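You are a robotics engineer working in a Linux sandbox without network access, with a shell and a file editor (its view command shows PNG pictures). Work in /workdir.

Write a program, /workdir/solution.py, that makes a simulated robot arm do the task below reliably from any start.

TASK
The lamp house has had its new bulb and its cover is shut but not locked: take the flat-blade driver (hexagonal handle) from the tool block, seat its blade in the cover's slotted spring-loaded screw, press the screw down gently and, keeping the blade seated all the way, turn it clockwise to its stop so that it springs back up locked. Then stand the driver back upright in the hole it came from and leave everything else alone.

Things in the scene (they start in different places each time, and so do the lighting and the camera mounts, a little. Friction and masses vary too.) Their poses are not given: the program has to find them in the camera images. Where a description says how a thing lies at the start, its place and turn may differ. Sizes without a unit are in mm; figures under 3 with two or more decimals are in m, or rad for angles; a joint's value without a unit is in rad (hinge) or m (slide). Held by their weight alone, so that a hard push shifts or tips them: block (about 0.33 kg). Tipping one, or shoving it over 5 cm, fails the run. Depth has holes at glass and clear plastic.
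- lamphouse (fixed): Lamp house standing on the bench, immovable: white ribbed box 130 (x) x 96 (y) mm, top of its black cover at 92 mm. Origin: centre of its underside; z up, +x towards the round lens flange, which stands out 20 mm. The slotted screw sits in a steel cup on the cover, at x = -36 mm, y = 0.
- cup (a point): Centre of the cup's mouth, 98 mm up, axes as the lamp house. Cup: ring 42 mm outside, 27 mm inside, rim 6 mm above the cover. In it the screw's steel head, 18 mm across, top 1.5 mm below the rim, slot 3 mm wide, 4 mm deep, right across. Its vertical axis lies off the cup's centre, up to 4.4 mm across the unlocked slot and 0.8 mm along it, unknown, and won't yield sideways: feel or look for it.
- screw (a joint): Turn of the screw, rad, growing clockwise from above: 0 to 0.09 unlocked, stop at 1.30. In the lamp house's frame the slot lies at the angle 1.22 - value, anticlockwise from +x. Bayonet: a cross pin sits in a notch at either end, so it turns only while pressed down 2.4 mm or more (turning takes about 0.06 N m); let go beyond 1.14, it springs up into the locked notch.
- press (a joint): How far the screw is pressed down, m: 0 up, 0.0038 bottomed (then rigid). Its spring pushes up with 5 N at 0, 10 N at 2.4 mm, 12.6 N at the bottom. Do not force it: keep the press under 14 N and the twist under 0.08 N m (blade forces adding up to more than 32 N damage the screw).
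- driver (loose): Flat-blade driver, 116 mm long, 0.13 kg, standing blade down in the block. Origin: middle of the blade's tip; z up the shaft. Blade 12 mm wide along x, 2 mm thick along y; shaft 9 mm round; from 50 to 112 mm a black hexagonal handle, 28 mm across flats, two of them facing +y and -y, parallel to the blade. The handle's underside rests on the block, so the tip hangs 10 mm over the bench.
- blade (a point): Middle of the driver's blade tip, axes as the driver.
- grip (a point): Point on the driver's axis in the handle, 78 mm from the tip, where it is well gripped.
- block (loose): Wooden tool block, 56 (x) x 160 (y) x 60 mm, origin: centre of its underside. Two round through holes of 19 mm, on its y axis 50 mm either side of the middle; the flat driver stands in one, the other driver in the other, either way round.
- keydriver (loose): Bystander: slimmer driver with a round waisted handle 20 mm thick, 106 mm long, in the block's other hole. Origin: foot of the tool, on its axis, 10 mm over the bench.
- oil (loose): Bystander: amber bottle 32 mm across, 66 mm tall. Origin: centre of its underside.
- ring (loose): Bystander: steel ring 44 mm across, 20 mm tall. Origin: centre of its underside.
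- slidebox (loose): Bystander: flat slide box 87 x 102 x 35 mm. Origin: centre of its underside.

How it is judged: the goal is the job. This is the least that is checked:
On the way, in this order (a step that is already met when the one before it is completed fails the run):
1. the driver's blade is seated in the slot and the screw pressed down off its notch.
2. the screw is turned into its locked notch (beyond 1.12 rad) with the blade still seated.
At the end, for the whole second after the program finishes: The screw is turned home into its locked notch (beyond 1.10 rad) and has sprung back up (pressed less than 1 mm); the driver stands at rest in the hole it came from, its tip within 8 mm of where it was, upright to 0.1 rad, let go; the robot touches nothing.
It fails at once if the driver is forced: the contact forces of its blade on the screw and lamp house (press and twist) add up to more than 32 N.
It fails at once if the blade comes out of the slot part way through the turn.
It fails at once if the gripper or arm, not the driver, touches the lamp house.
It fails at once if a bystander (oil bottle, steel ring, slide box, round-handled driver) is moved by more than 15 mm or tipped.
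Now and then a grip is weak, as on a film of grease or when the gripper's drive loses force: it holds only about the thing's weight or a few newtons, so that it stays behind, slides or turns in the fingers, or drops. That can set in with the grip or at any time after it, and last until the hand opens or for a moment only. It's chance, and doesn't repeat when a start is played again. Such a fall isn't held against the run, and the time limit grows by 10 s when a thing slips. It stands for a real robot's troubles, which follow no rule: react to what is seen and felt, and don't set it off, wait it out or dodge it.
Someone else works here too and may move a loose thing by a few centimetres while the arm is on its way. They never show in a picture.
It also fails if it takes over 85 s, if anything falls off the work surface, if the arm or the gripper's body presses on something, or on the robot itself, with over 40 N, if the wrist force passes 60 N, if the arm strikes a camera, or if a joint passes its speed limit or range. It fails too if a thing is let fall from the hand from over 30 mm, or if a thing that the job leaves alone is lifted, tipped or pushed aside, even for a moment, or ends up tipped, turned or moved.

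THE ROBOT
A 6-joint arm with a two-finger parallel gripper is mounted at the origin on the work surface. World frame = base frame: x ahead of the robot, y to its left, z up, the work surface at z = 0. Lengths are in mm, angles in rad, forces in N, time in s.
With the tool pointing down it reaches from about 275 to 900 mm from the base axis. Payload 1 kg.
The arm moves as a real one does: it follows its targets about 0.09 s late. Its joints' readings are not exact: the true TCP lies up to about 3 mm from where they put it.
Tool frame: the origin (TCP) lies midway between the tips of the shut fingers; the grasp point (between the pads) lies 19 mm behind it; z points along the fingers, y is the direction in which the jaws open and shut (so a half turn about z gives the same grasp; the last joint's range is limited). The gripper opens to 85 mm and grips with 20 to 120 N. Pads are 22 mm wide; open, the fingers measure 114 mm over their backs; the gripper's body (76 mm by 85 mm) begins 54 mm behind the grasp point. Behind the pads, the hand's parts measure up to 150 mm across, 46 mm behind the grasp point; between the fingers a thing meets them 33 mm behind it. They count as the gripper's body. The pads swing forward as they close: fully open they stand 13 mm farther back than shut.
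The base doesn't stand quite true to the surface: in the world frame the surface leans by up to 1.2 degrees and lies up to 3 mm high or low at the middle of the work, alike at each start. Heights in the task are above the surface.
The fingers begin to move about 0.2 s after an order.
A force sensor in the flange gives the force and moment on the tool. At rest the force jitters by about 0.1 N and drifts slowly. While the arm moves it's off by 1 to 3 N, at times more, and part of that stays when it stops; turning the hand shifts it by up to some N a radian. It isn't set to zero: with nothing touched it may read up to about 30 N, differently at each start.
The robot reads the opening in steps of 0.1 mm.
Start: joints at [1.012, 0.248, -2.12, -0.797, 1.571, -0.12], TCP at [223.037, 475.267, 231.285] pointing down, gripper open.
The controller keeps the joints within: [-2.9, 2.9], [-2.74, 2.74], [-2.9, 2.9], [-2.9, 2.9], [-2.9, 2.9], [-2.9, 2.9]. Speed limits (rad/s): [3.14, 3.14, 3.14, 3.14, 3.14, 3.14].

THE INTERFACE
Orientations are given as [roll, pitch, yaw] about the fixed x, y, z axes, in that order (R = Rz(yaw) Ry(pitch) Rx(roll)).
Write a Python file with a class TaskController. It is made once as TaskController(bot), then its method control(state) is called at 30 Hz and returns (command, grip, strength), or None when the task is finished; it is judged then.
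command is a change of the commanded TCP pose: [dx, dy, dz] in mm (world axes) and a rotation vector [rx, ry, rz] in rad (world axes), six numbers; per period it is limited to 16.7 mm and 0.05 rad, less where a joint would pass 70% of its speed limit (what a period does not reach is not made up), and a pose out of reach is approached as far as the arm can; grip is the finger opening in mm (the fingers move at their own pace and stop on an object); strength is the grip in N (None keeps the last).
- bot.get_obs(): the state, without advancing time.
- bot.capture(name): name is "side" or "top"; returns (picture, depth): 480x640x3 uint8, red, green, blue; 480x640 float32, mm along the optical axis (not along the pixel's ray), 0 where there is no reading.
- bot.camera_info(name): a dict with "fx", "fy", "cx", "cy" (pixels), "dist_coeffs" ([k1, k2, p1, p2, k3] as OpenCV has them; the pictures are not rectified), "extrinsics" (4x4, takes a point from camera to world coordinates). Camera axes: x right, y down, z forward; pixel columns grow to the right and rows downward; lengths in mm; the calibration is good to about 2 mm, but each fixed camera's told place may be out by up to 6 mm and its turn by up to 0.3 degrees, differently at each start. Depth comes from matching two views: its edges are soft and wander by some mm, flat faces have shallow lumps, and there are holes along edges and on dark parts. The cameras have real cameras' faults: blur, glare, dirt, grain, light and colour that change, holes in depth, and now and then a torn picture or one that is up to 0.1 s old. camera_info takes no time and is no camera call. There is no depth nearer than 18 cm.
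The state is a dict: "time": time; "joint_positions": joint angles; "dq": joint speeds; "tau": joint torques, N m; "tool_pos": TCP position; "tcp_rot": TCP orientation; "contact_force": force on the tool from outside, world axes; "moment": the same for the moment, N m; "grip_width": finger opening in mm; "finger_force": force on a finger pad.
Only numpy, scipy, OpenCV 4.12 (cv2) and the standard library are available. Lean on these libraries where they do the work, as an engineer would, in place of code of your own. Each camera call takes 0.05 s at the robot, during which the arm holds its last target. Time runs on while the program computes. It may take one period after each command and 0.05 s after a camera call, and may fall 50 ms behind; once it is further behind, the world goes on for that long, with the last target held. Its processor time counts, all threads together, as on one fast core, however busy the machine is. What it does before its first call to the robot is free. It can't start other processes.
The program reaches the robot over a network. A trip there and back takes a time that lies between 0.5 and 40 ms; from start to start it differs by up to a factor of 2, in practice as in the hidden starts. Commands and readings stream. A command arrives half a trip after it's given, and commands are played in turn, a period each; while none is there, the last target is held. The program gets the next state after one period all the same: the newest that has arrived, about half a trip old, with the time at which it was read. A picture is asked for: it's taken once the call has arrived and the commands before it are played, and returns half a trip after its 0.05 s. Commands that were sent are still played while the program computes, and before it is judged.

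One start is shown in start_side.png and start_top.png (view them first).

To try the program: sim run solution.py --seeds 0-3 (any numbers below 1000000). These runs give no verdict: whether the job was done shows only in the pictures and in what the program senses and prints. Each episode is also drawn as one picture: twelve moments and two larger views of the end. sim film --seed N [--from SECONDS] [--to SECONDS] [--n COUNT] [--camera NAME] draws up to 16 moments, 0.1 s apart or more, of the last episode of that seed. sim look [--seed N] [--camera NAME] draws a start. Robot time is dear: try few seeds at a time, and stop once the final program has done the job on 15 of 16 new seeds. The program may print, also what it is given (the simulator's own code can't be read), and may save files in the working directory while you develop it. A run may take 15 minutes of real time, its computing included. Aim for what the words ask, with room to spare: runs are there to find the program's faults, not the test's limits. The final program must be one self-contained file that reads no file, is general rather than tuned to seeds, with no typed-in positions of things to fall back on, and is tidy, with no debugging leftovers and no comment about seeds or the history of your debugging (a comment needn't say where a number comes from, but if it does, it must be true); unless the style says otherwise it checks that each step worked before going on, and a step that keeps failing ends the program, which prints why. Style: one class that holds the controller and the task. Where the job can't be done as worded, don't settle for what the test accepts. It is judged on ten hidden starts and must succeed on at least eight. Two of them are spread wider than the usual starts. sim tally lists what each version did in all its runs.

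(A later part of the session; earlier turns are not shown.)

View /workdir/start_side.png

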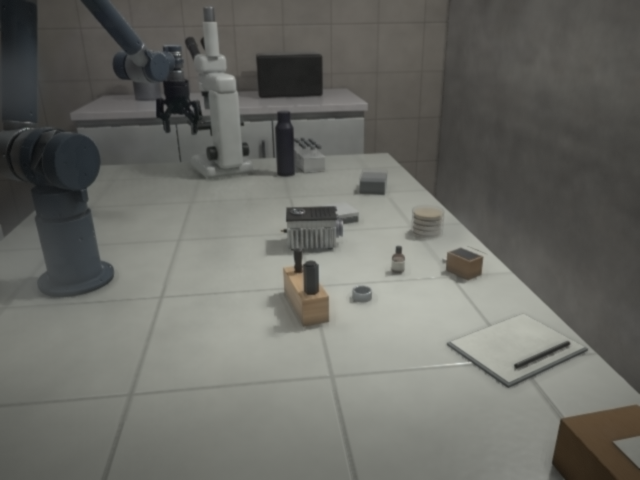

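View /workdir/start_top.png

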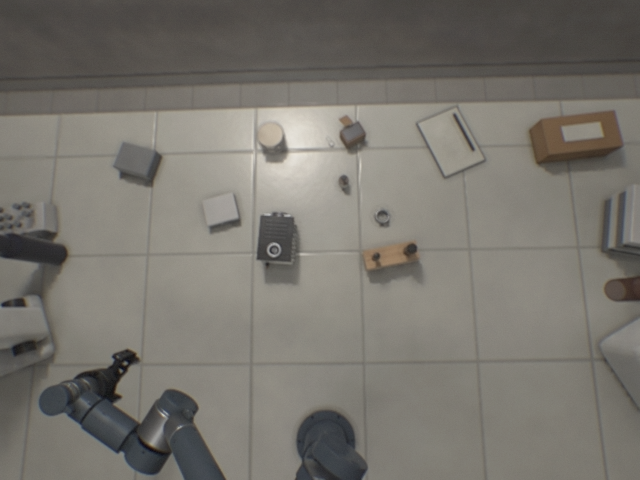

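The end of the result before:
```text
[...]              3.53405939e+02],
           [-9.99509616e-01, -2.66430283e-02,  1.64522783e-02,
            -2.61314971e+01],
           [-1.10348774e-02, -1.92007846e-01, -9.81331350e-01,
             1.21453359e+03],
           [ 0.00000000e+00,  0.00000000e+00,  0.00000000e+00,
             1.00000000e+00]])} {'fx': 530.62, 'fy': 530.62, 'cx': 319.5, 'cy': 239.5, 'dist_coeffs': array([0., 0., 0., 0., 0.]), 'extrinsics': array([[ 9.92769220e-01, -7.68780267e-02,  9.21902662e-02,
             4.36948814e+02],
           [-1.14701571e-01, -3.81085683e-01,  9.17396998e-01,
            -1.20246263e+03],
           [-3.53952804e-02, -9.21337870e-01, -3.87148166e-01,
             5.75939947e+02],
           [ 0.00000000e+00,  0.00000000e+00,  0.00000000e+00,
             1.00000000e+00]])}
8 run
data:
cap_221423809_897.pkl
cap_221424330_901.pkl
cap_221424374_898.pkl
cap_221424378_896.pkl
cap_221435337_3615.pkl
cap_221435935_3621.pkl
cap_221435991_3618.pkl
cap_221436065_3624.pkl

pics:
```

```bash
cd /workdir; cd data; mv cap_221424378_896.pkl s0.pkl; mv cap_221424374_898.pkl s1.pkl; mv cap_221423809_897.pkl s2.pkl; mv cap_221424330_901.pkl s3.pkl; mv cap_221435337_3615.pkl s4.pkl; mv cap_221435991_3618.pkl s5.pkl; mv cap_221435935_3621.pkl s6.pkl; mv cap_221436065_3624.pkl s7.pkl; cd ..
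cat > v.py <<'E'
import pickle,numpy as np,cv2
for n,sl in (('top',(slice(130,330),slice(170,490))),('side',(slice(170,370),slice(180,500)))):
    ims=[]
    for s in range(8):
        d=pickle.load(open(f'data/s{s}.pkl','rb'))
        im=np.median([c[0] for c in d[n]],0).astype(np.uint8)[sl]
        ims.append(cv2.resize(im,None,fx=2,fy=2,interpolation=cv2.INTER_CUBIC))
    cv2.imwrite(f'pics/{n}.png',np.vstack([np.hstack(ims[i:i+2]) for i in range(0,8,2)])[...,::-1])
E
python3 v.py
```

View /workdir/pics/top.png

View /workdir/pics/side.png

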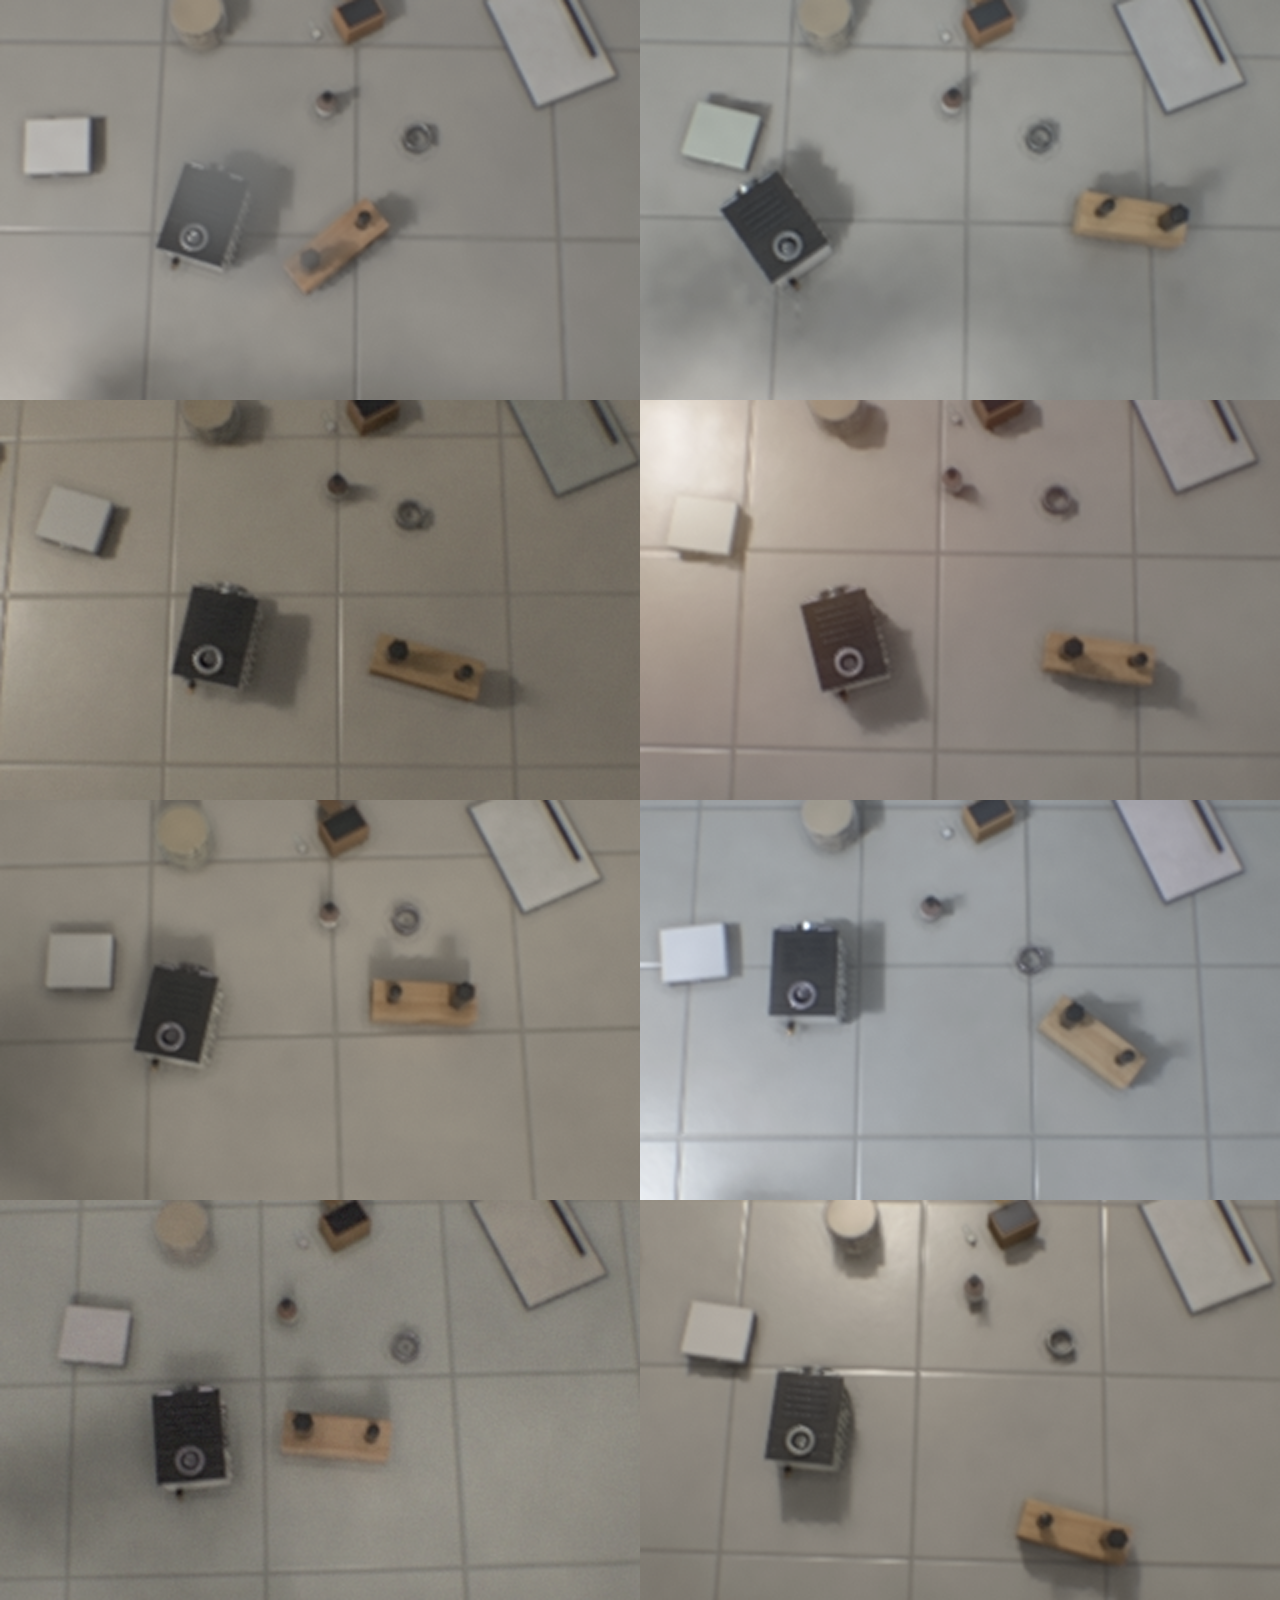

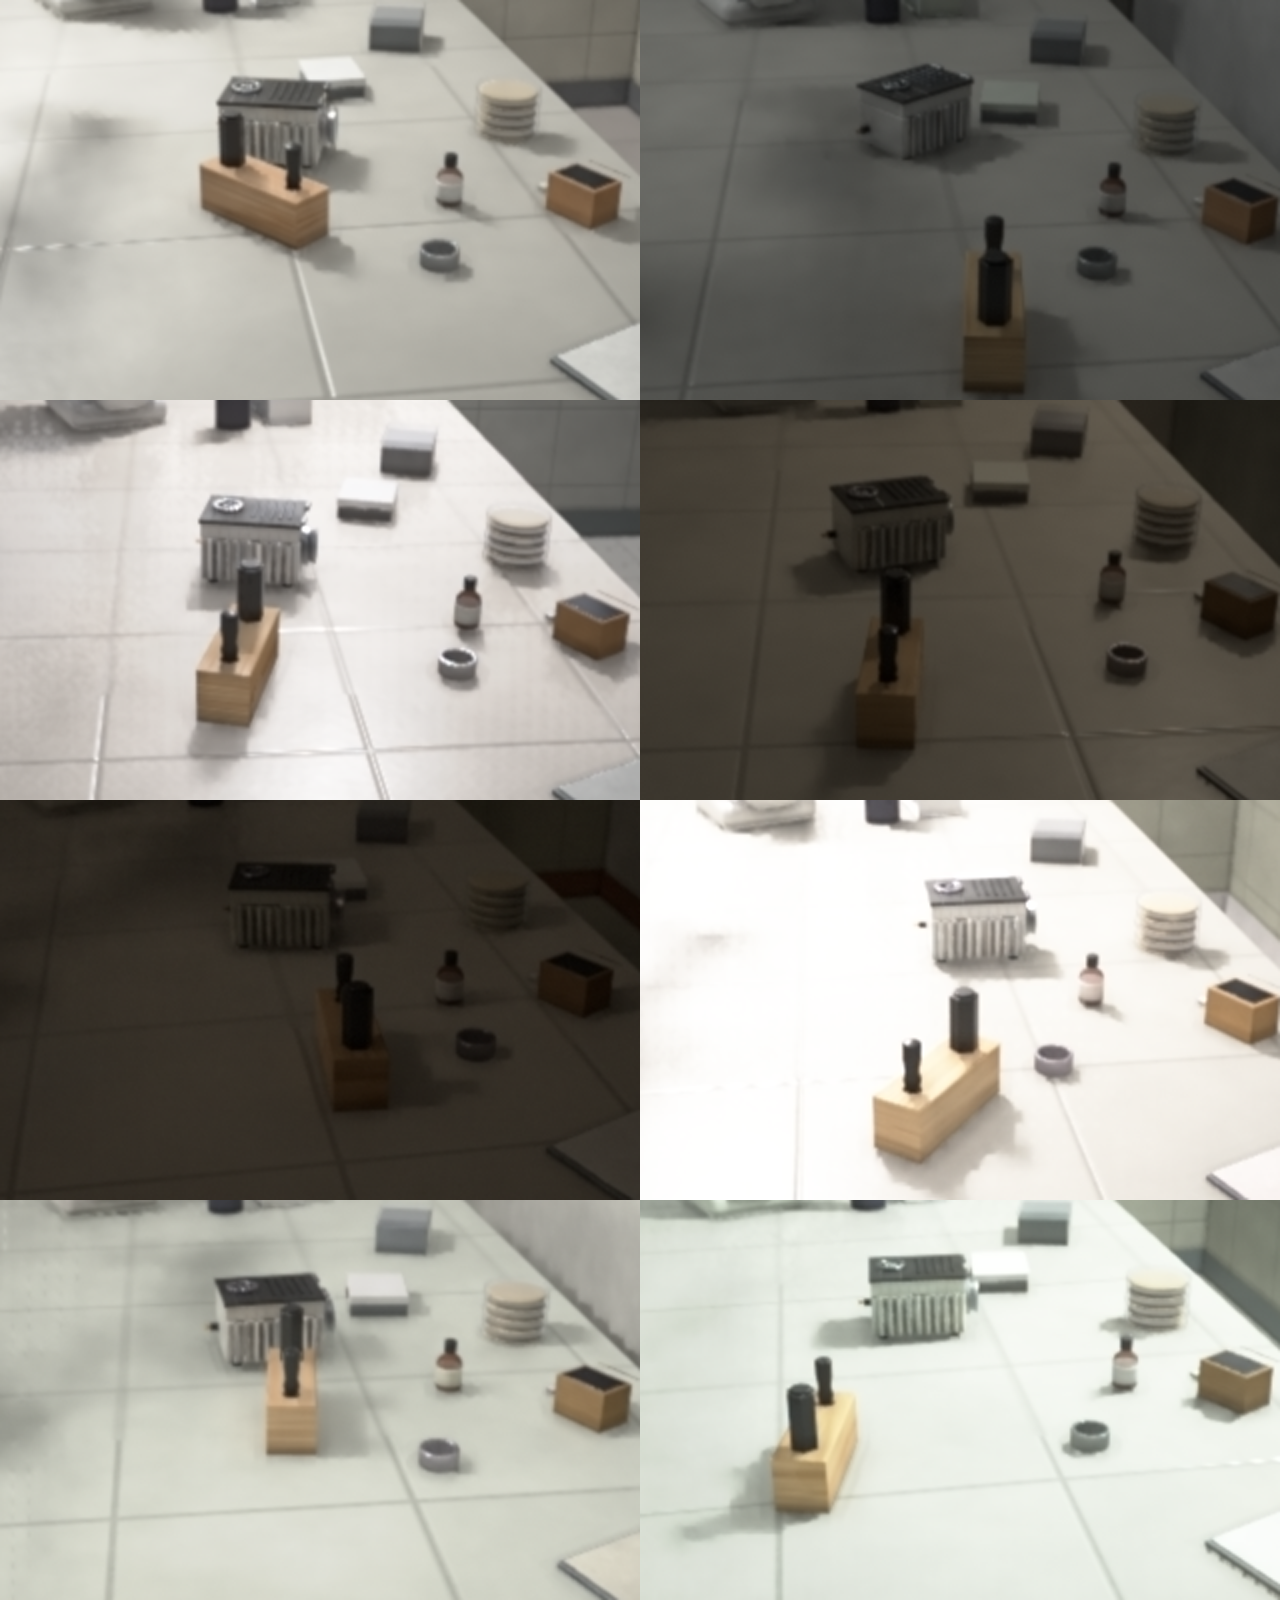

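```bash
cd /workdir; cat > v2.py <<'E'
import pickle,numpy as np,cv2,warnings
warnings.simplefilter('ignore')
def cloud(info,dep):
    K=np.array([[info['fx'],0,info['cx']],[0,info['fy'],info['cy']],[0,0,1]])
    u,v=np.meshgrid(np.arange(640.),np.arange(480.))
    r=cv2.undistortPoints(np.stack([u,v],-1).reshape(-1,1,2),K,info['dist_coeffs']).reshape(480,640,2)
    P=np.dstack([r,np.ones((480,640))])*dep[...,None]
    E=info['extrinsics'];return P@E[:3,:3].T+E[:3,3]
L=[(272,240),(238,244),(278,250),(273,250),(258,238),(255,217),(265,250),(253,240)]
B=[(340,253),(415,240),(384,263),(399,260),(382,230),(396,250),(338,247),(387,295)]
rows=[]
for s in range(8):
    d=pickle.load(open(f'data/s{s}.pkl','rb'))
    im=np.mean([c[0] for c in d['top']],0).astype(np.uint8)
    D=np.array([c[1] for c in d['top']]);D[D==0]=np.nan
    P=cloud(d['top_info'],np.nanmedian(D,0))
    z=P[...,2]
    zc=cv2.applyColorMap(np.clip((np.nan_to_num(z)+15)*255/150,0,255).astype(np.uint8),cv2.COLORMAP_TURBO);zc[np.isnan(z)]=0
    r=[]
    for (u,v) in (L[s],B[s]):
        sl=(slice(v-35,v+35),slice(u-35,u+35))
        r+=[cv2.resize(im[sl][...,::-1],None,fx=6,fy=6,interpolation=cv2.INTER_CUBIC),cv2.resize(zc[sl],None,fx=6,fy=6,interpolation=cv2.INTER_NEAREST)]
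        print(s,np.nanmedian(P[v-3:v+3,u-3:u+3].reshape(-1,3),0), np.nanmedian(np.nanstd(D[(slice(None),)+sl],0)))
    rows.append(np.hstack(r))
cv2.imwrite('pics/a.png',np.vstack(rows[:4]));cv2.imwrite('pics/b.png',np.vstack(rows[4:]))
E
python3 v2.py
```

View /workdir/pics/a.png

View /workdir/pics/b.png

```text
0 [576.54204163 128.91735141 100.2088381 ] 2.7499604
0 [544.98936103 -70.68027189  68.93888022] 2.7579594
1 [565.32183776 217.05340111  91.64888216] 2.6871812
1 [ 593.78249723 -305.25158066   58.11438904] 2.7743936
2 [543.26097763 134.16566245 101.07471146] 2.7128043
2 [ 509.43626216 -172.30023252   65.92742408] 2.6687415
3 [527.92805482 121.11281813  96.69517323] 2.7734206
3 [ 506.62837856 -254.96373069   65.22611148] 2.8742962
4 [609.36613806 162.98369609  87.19697643] 2.8591442
4 [ 630.28450317 -211.38622404   53.95933418] 2.9274988
5 [647.51157527 175.03229291  85.72857876] 2.9396381
5 [ 548.97213826 -252.70527673   54.05589955] 2.8859982
6 [568.27406081 139.09533916  91.52228564] 2.7077284
6 [578.34127676 -73.1969035   60.96876726] 2.822003
7 [578.35190796 204.38827567  88.46668889] 2.8192022
7 [ 430.12734807 -193.45731256   59.20450344] 2.6851692
```

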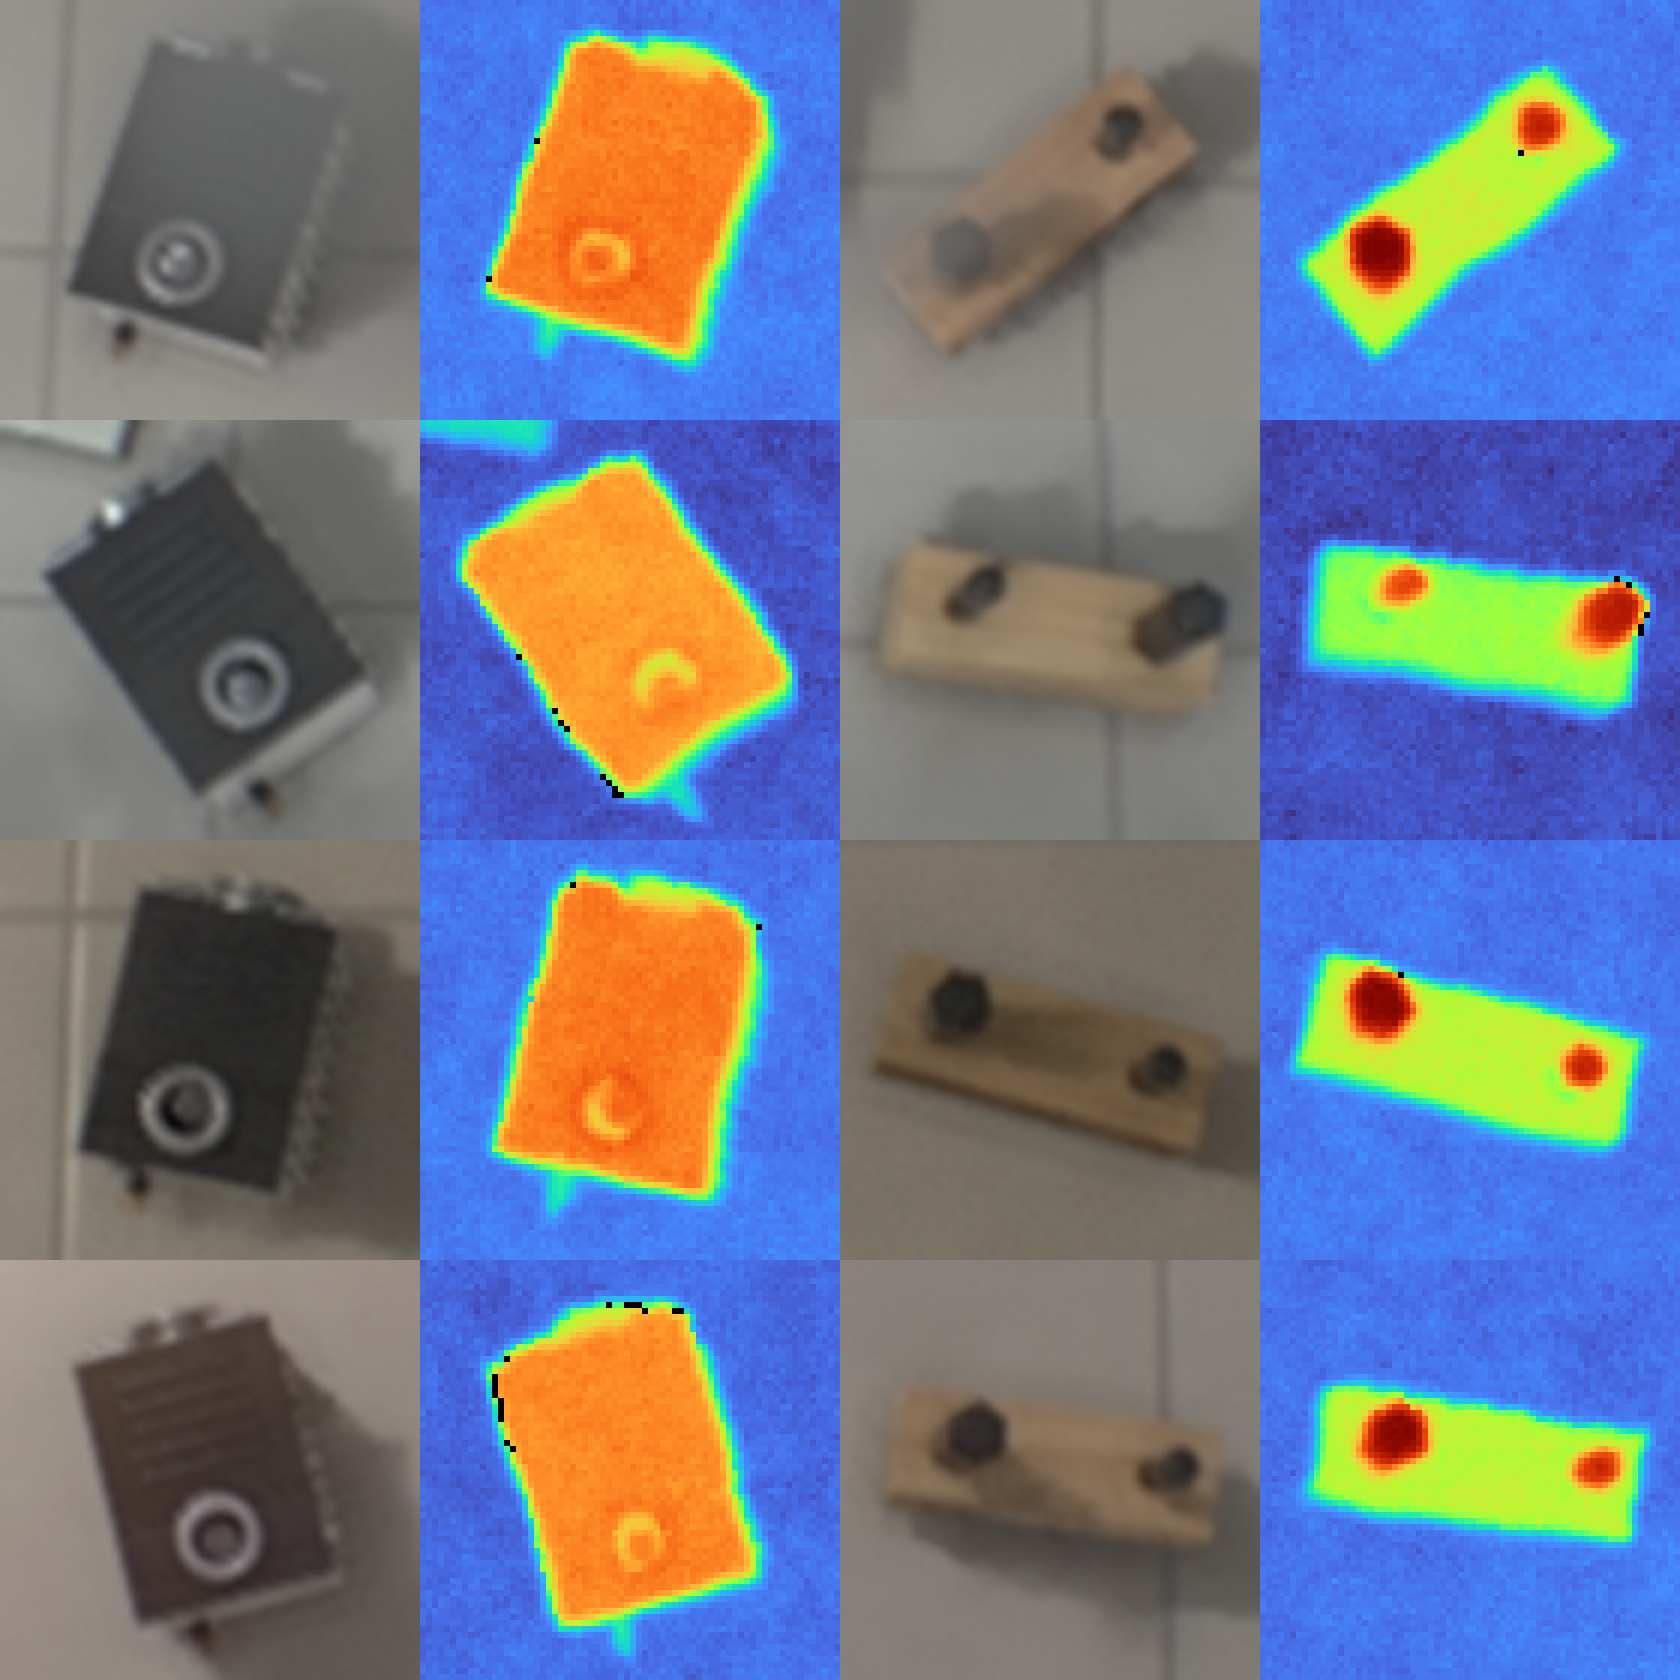

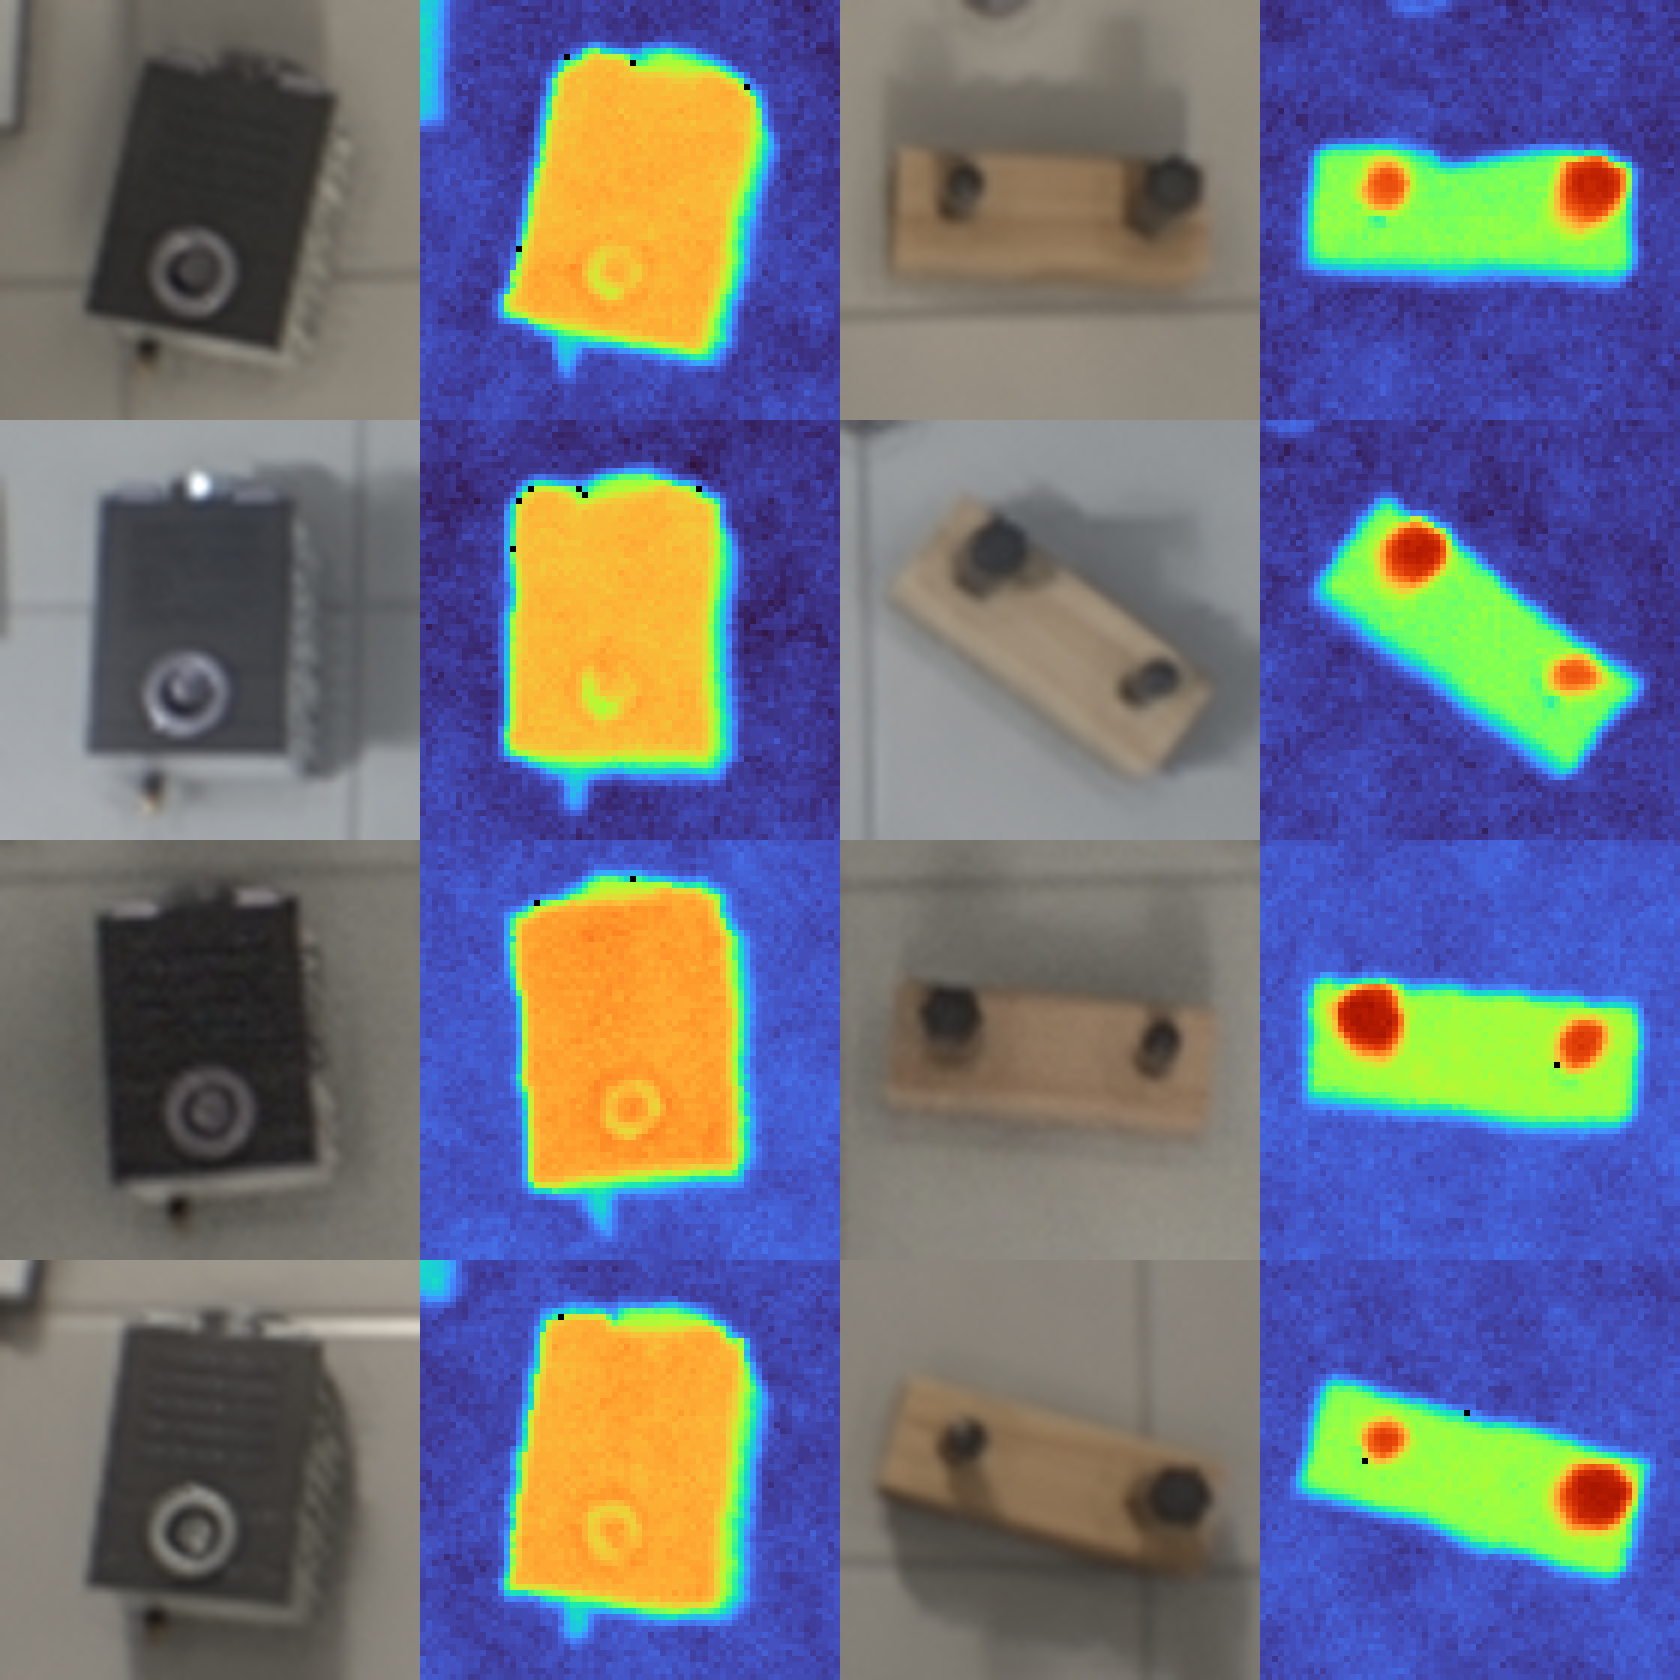

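```bash
cd /workdir; cat > pl.py <<'E'
import pickle,numpy as np,cv2,warnings
warnings.simplefilter('ignore')
np.set_printoptions(precision=2,suppress=True,linewidth=150)
def cloud(info,dep):
    K=np.array([[info['fx'],0,info['cx']],[0,info['fy'],info['cy']],[0,0,1]])
    u,v=np.meshgrid(np.arange(640.),np.arange(480.))
    r=cv2.undistortPoints(np.stack([u,v],-1).reshape(-1,1,2),K,info['dist_coeffs']).reshape(480,640,2)
    P=np.dstack([r,np.ones((480,640))])*dep[...,None]
    E=info['extrinsics'];return P@E[:3,:3].T+E[:3,3]
if __name__=='__main__':
  ims=[]
  for s in range(8):
    d=pickle.load(open(f'data/s{s}.pkl','rb'))
    for n in ('top','side'):
        D=np.array([c[1] for c in d[n]]);D[D==0]=np.nan
        P0=cloud(d[n+'_info'],np.nanmean(D,0));P=P0.reshape(-1,3)
        P=P[(P[:,0]>200)&(P[:,0]<850)&(abs(P[:,1])<500)&(abs(P[:,2])<30)]
        A=np.c_[P[:,0]-550,P[:,1],np.ones(len(P))];k=np.ones(len(P),bool)
        for t in (12,6,4,4):
            c=np.linalg.lstsq(A[k],P[k,2],rcond=None)[0];k=abs(A@c-P[:,2])<t
        print(s,n,np.degrees(c[:2]),c[2].round(1),np.std((A@c-P[:,2])[k]).round(2), [round(float(x[0].mean()),1) for x in d[n]],[round(float(np.nanmedian(x-np.nanmean(D,0))),1) for x in D])
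        z=P0[...,2]-(c[0]*(P0[...,0]-550)+c[1]*P0[...,1]+c[2])
        zc=cv2.applyColorMap(np.clip((np.nan_to_num(z)+10)*255/20,0,255).astype(np.uint8),cv2.COLORMAP_TURBO);zc[np.isnan(z)]=0
        if s<3: ims.append(zc)
  cv2.imwrite('pics/a.png',np.vstack([np.hstack(ims[i:i+2]) for i in (0,2,4)]))
E
python3 pl.py
```

View /workdir/pics/a.png

```text
0 top [-0.63 -0.06] 7.7 1.5 [121.2, 121.2, 121.2, 121.2, 121.2, 120.9] [-0.0, 0.0, -0.0, -0.0, -0.0, 0.0]
0 side [-0.7   0.04] 0.8 1.24 [137.1, 140.1, 142.2, 141.3, 141.3, 143.8] [-0.1, 0.0, 0.0, -0.0, 0.1, -0.1]
1 top [-0.5   0.23] -0.7 1.49 [134.1, 134.2, 134.2, 134.2, 134.4, 134.2] [0.0, 0.0, -0.0, -0.0, 0.0, -0.0]
1 side [-0.63 -0.01] 0.0 1.32 [70.4, 69.3, 69.4, 69.0, 65.8, 69.0] [0.0, -0.1, -0.0, 0.0, 0.0, 0.1]
2 top [-0.44  0.04] 6.6 1.5 [97.7, 97.9, 98.3, 97.2, 98.7, 98.0] [0.0, 0.0, -0.0, -0.0, 0.0, 0.0]
2 side [-0.25  0.05] 1.0 1.32 [135.1, 135.0, 135.1, 135.1, 135.0, 135.1] [0.1, 0.0, -0.0, -0.1, 0.0, 0.0]
3 top [-0.57 -0.29] 4.8 1.53 [110.3, 110.3, 110.2, 110.3, 110.2, 110.2] [-0.0, 0.0, 0.0, -0.0, 0.0, -0.0]
3 side [-0.41 -0.26] -3.6 1.3 [41.8, 43.6, 42.8, 41.8, 43.2, 43.3] [-0.0, -0.0, 0.0, -0.0, 0.0, 0.0]
4 top [-0.53  0.03] -4.9 1.55 [107.1, 106.9, 108.3, 107.4, 109.0, 107.3] [0.0, 0.0, 0.0, -0.0, 0.0, -0.0]
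4 side [-0.59  0.03] -0.8 1.23 [34.6, 33.3, 35.0, 35.4, 35.9, 34.7] [0.0, -0.1, -0.1, 0.0, 0.1, -0.1]
5 top [-0.48 -0.04] -6.3 1.56 [136.8, 136.4, 136.4, 136.8, 136.4, 136.4] [0.0, -0.0, -0.0, -0.0, -0.0, -0.0]
5 side [-0.34  0.08] 4.5 1.34 [188.0, 188.2, 191.2, 188.1, 188.2, 188.0] [-0.1, -0.0, 0.0, -0.0, 0.1, -0.0]
6 top [-0.35 -0.2 ] -0.3 1.5 [115.4, 116.2, 113.7, 115.5, 112.5, 114.8] [0.0, 0.0, -0.0, -0.0, -0.0, -0.0]
6 side [-0.25 -0.05] 4.0 1.26 [158.9, 158.4, 158.9, 158.3, 157.9, 159.7] [-0.1, 0.0, 0.0, 0.0, -0.0, -0.0]
7 top [-0.27 -0.08] -3.1 1.54 [110.0, 109.8, 109.9, 109.9, 110.3, 110.0] [0.0, -0.0, 0.0, -0.0, 0.0, -0.0]
7 side [-0.48 -0.07] 1.7 1.28 [169.3, 168.6, 168.7, 169.3, 169.3, 167.8] [0.0, -0.0, -0.0, 0.0, 0.1, -0.1]
```

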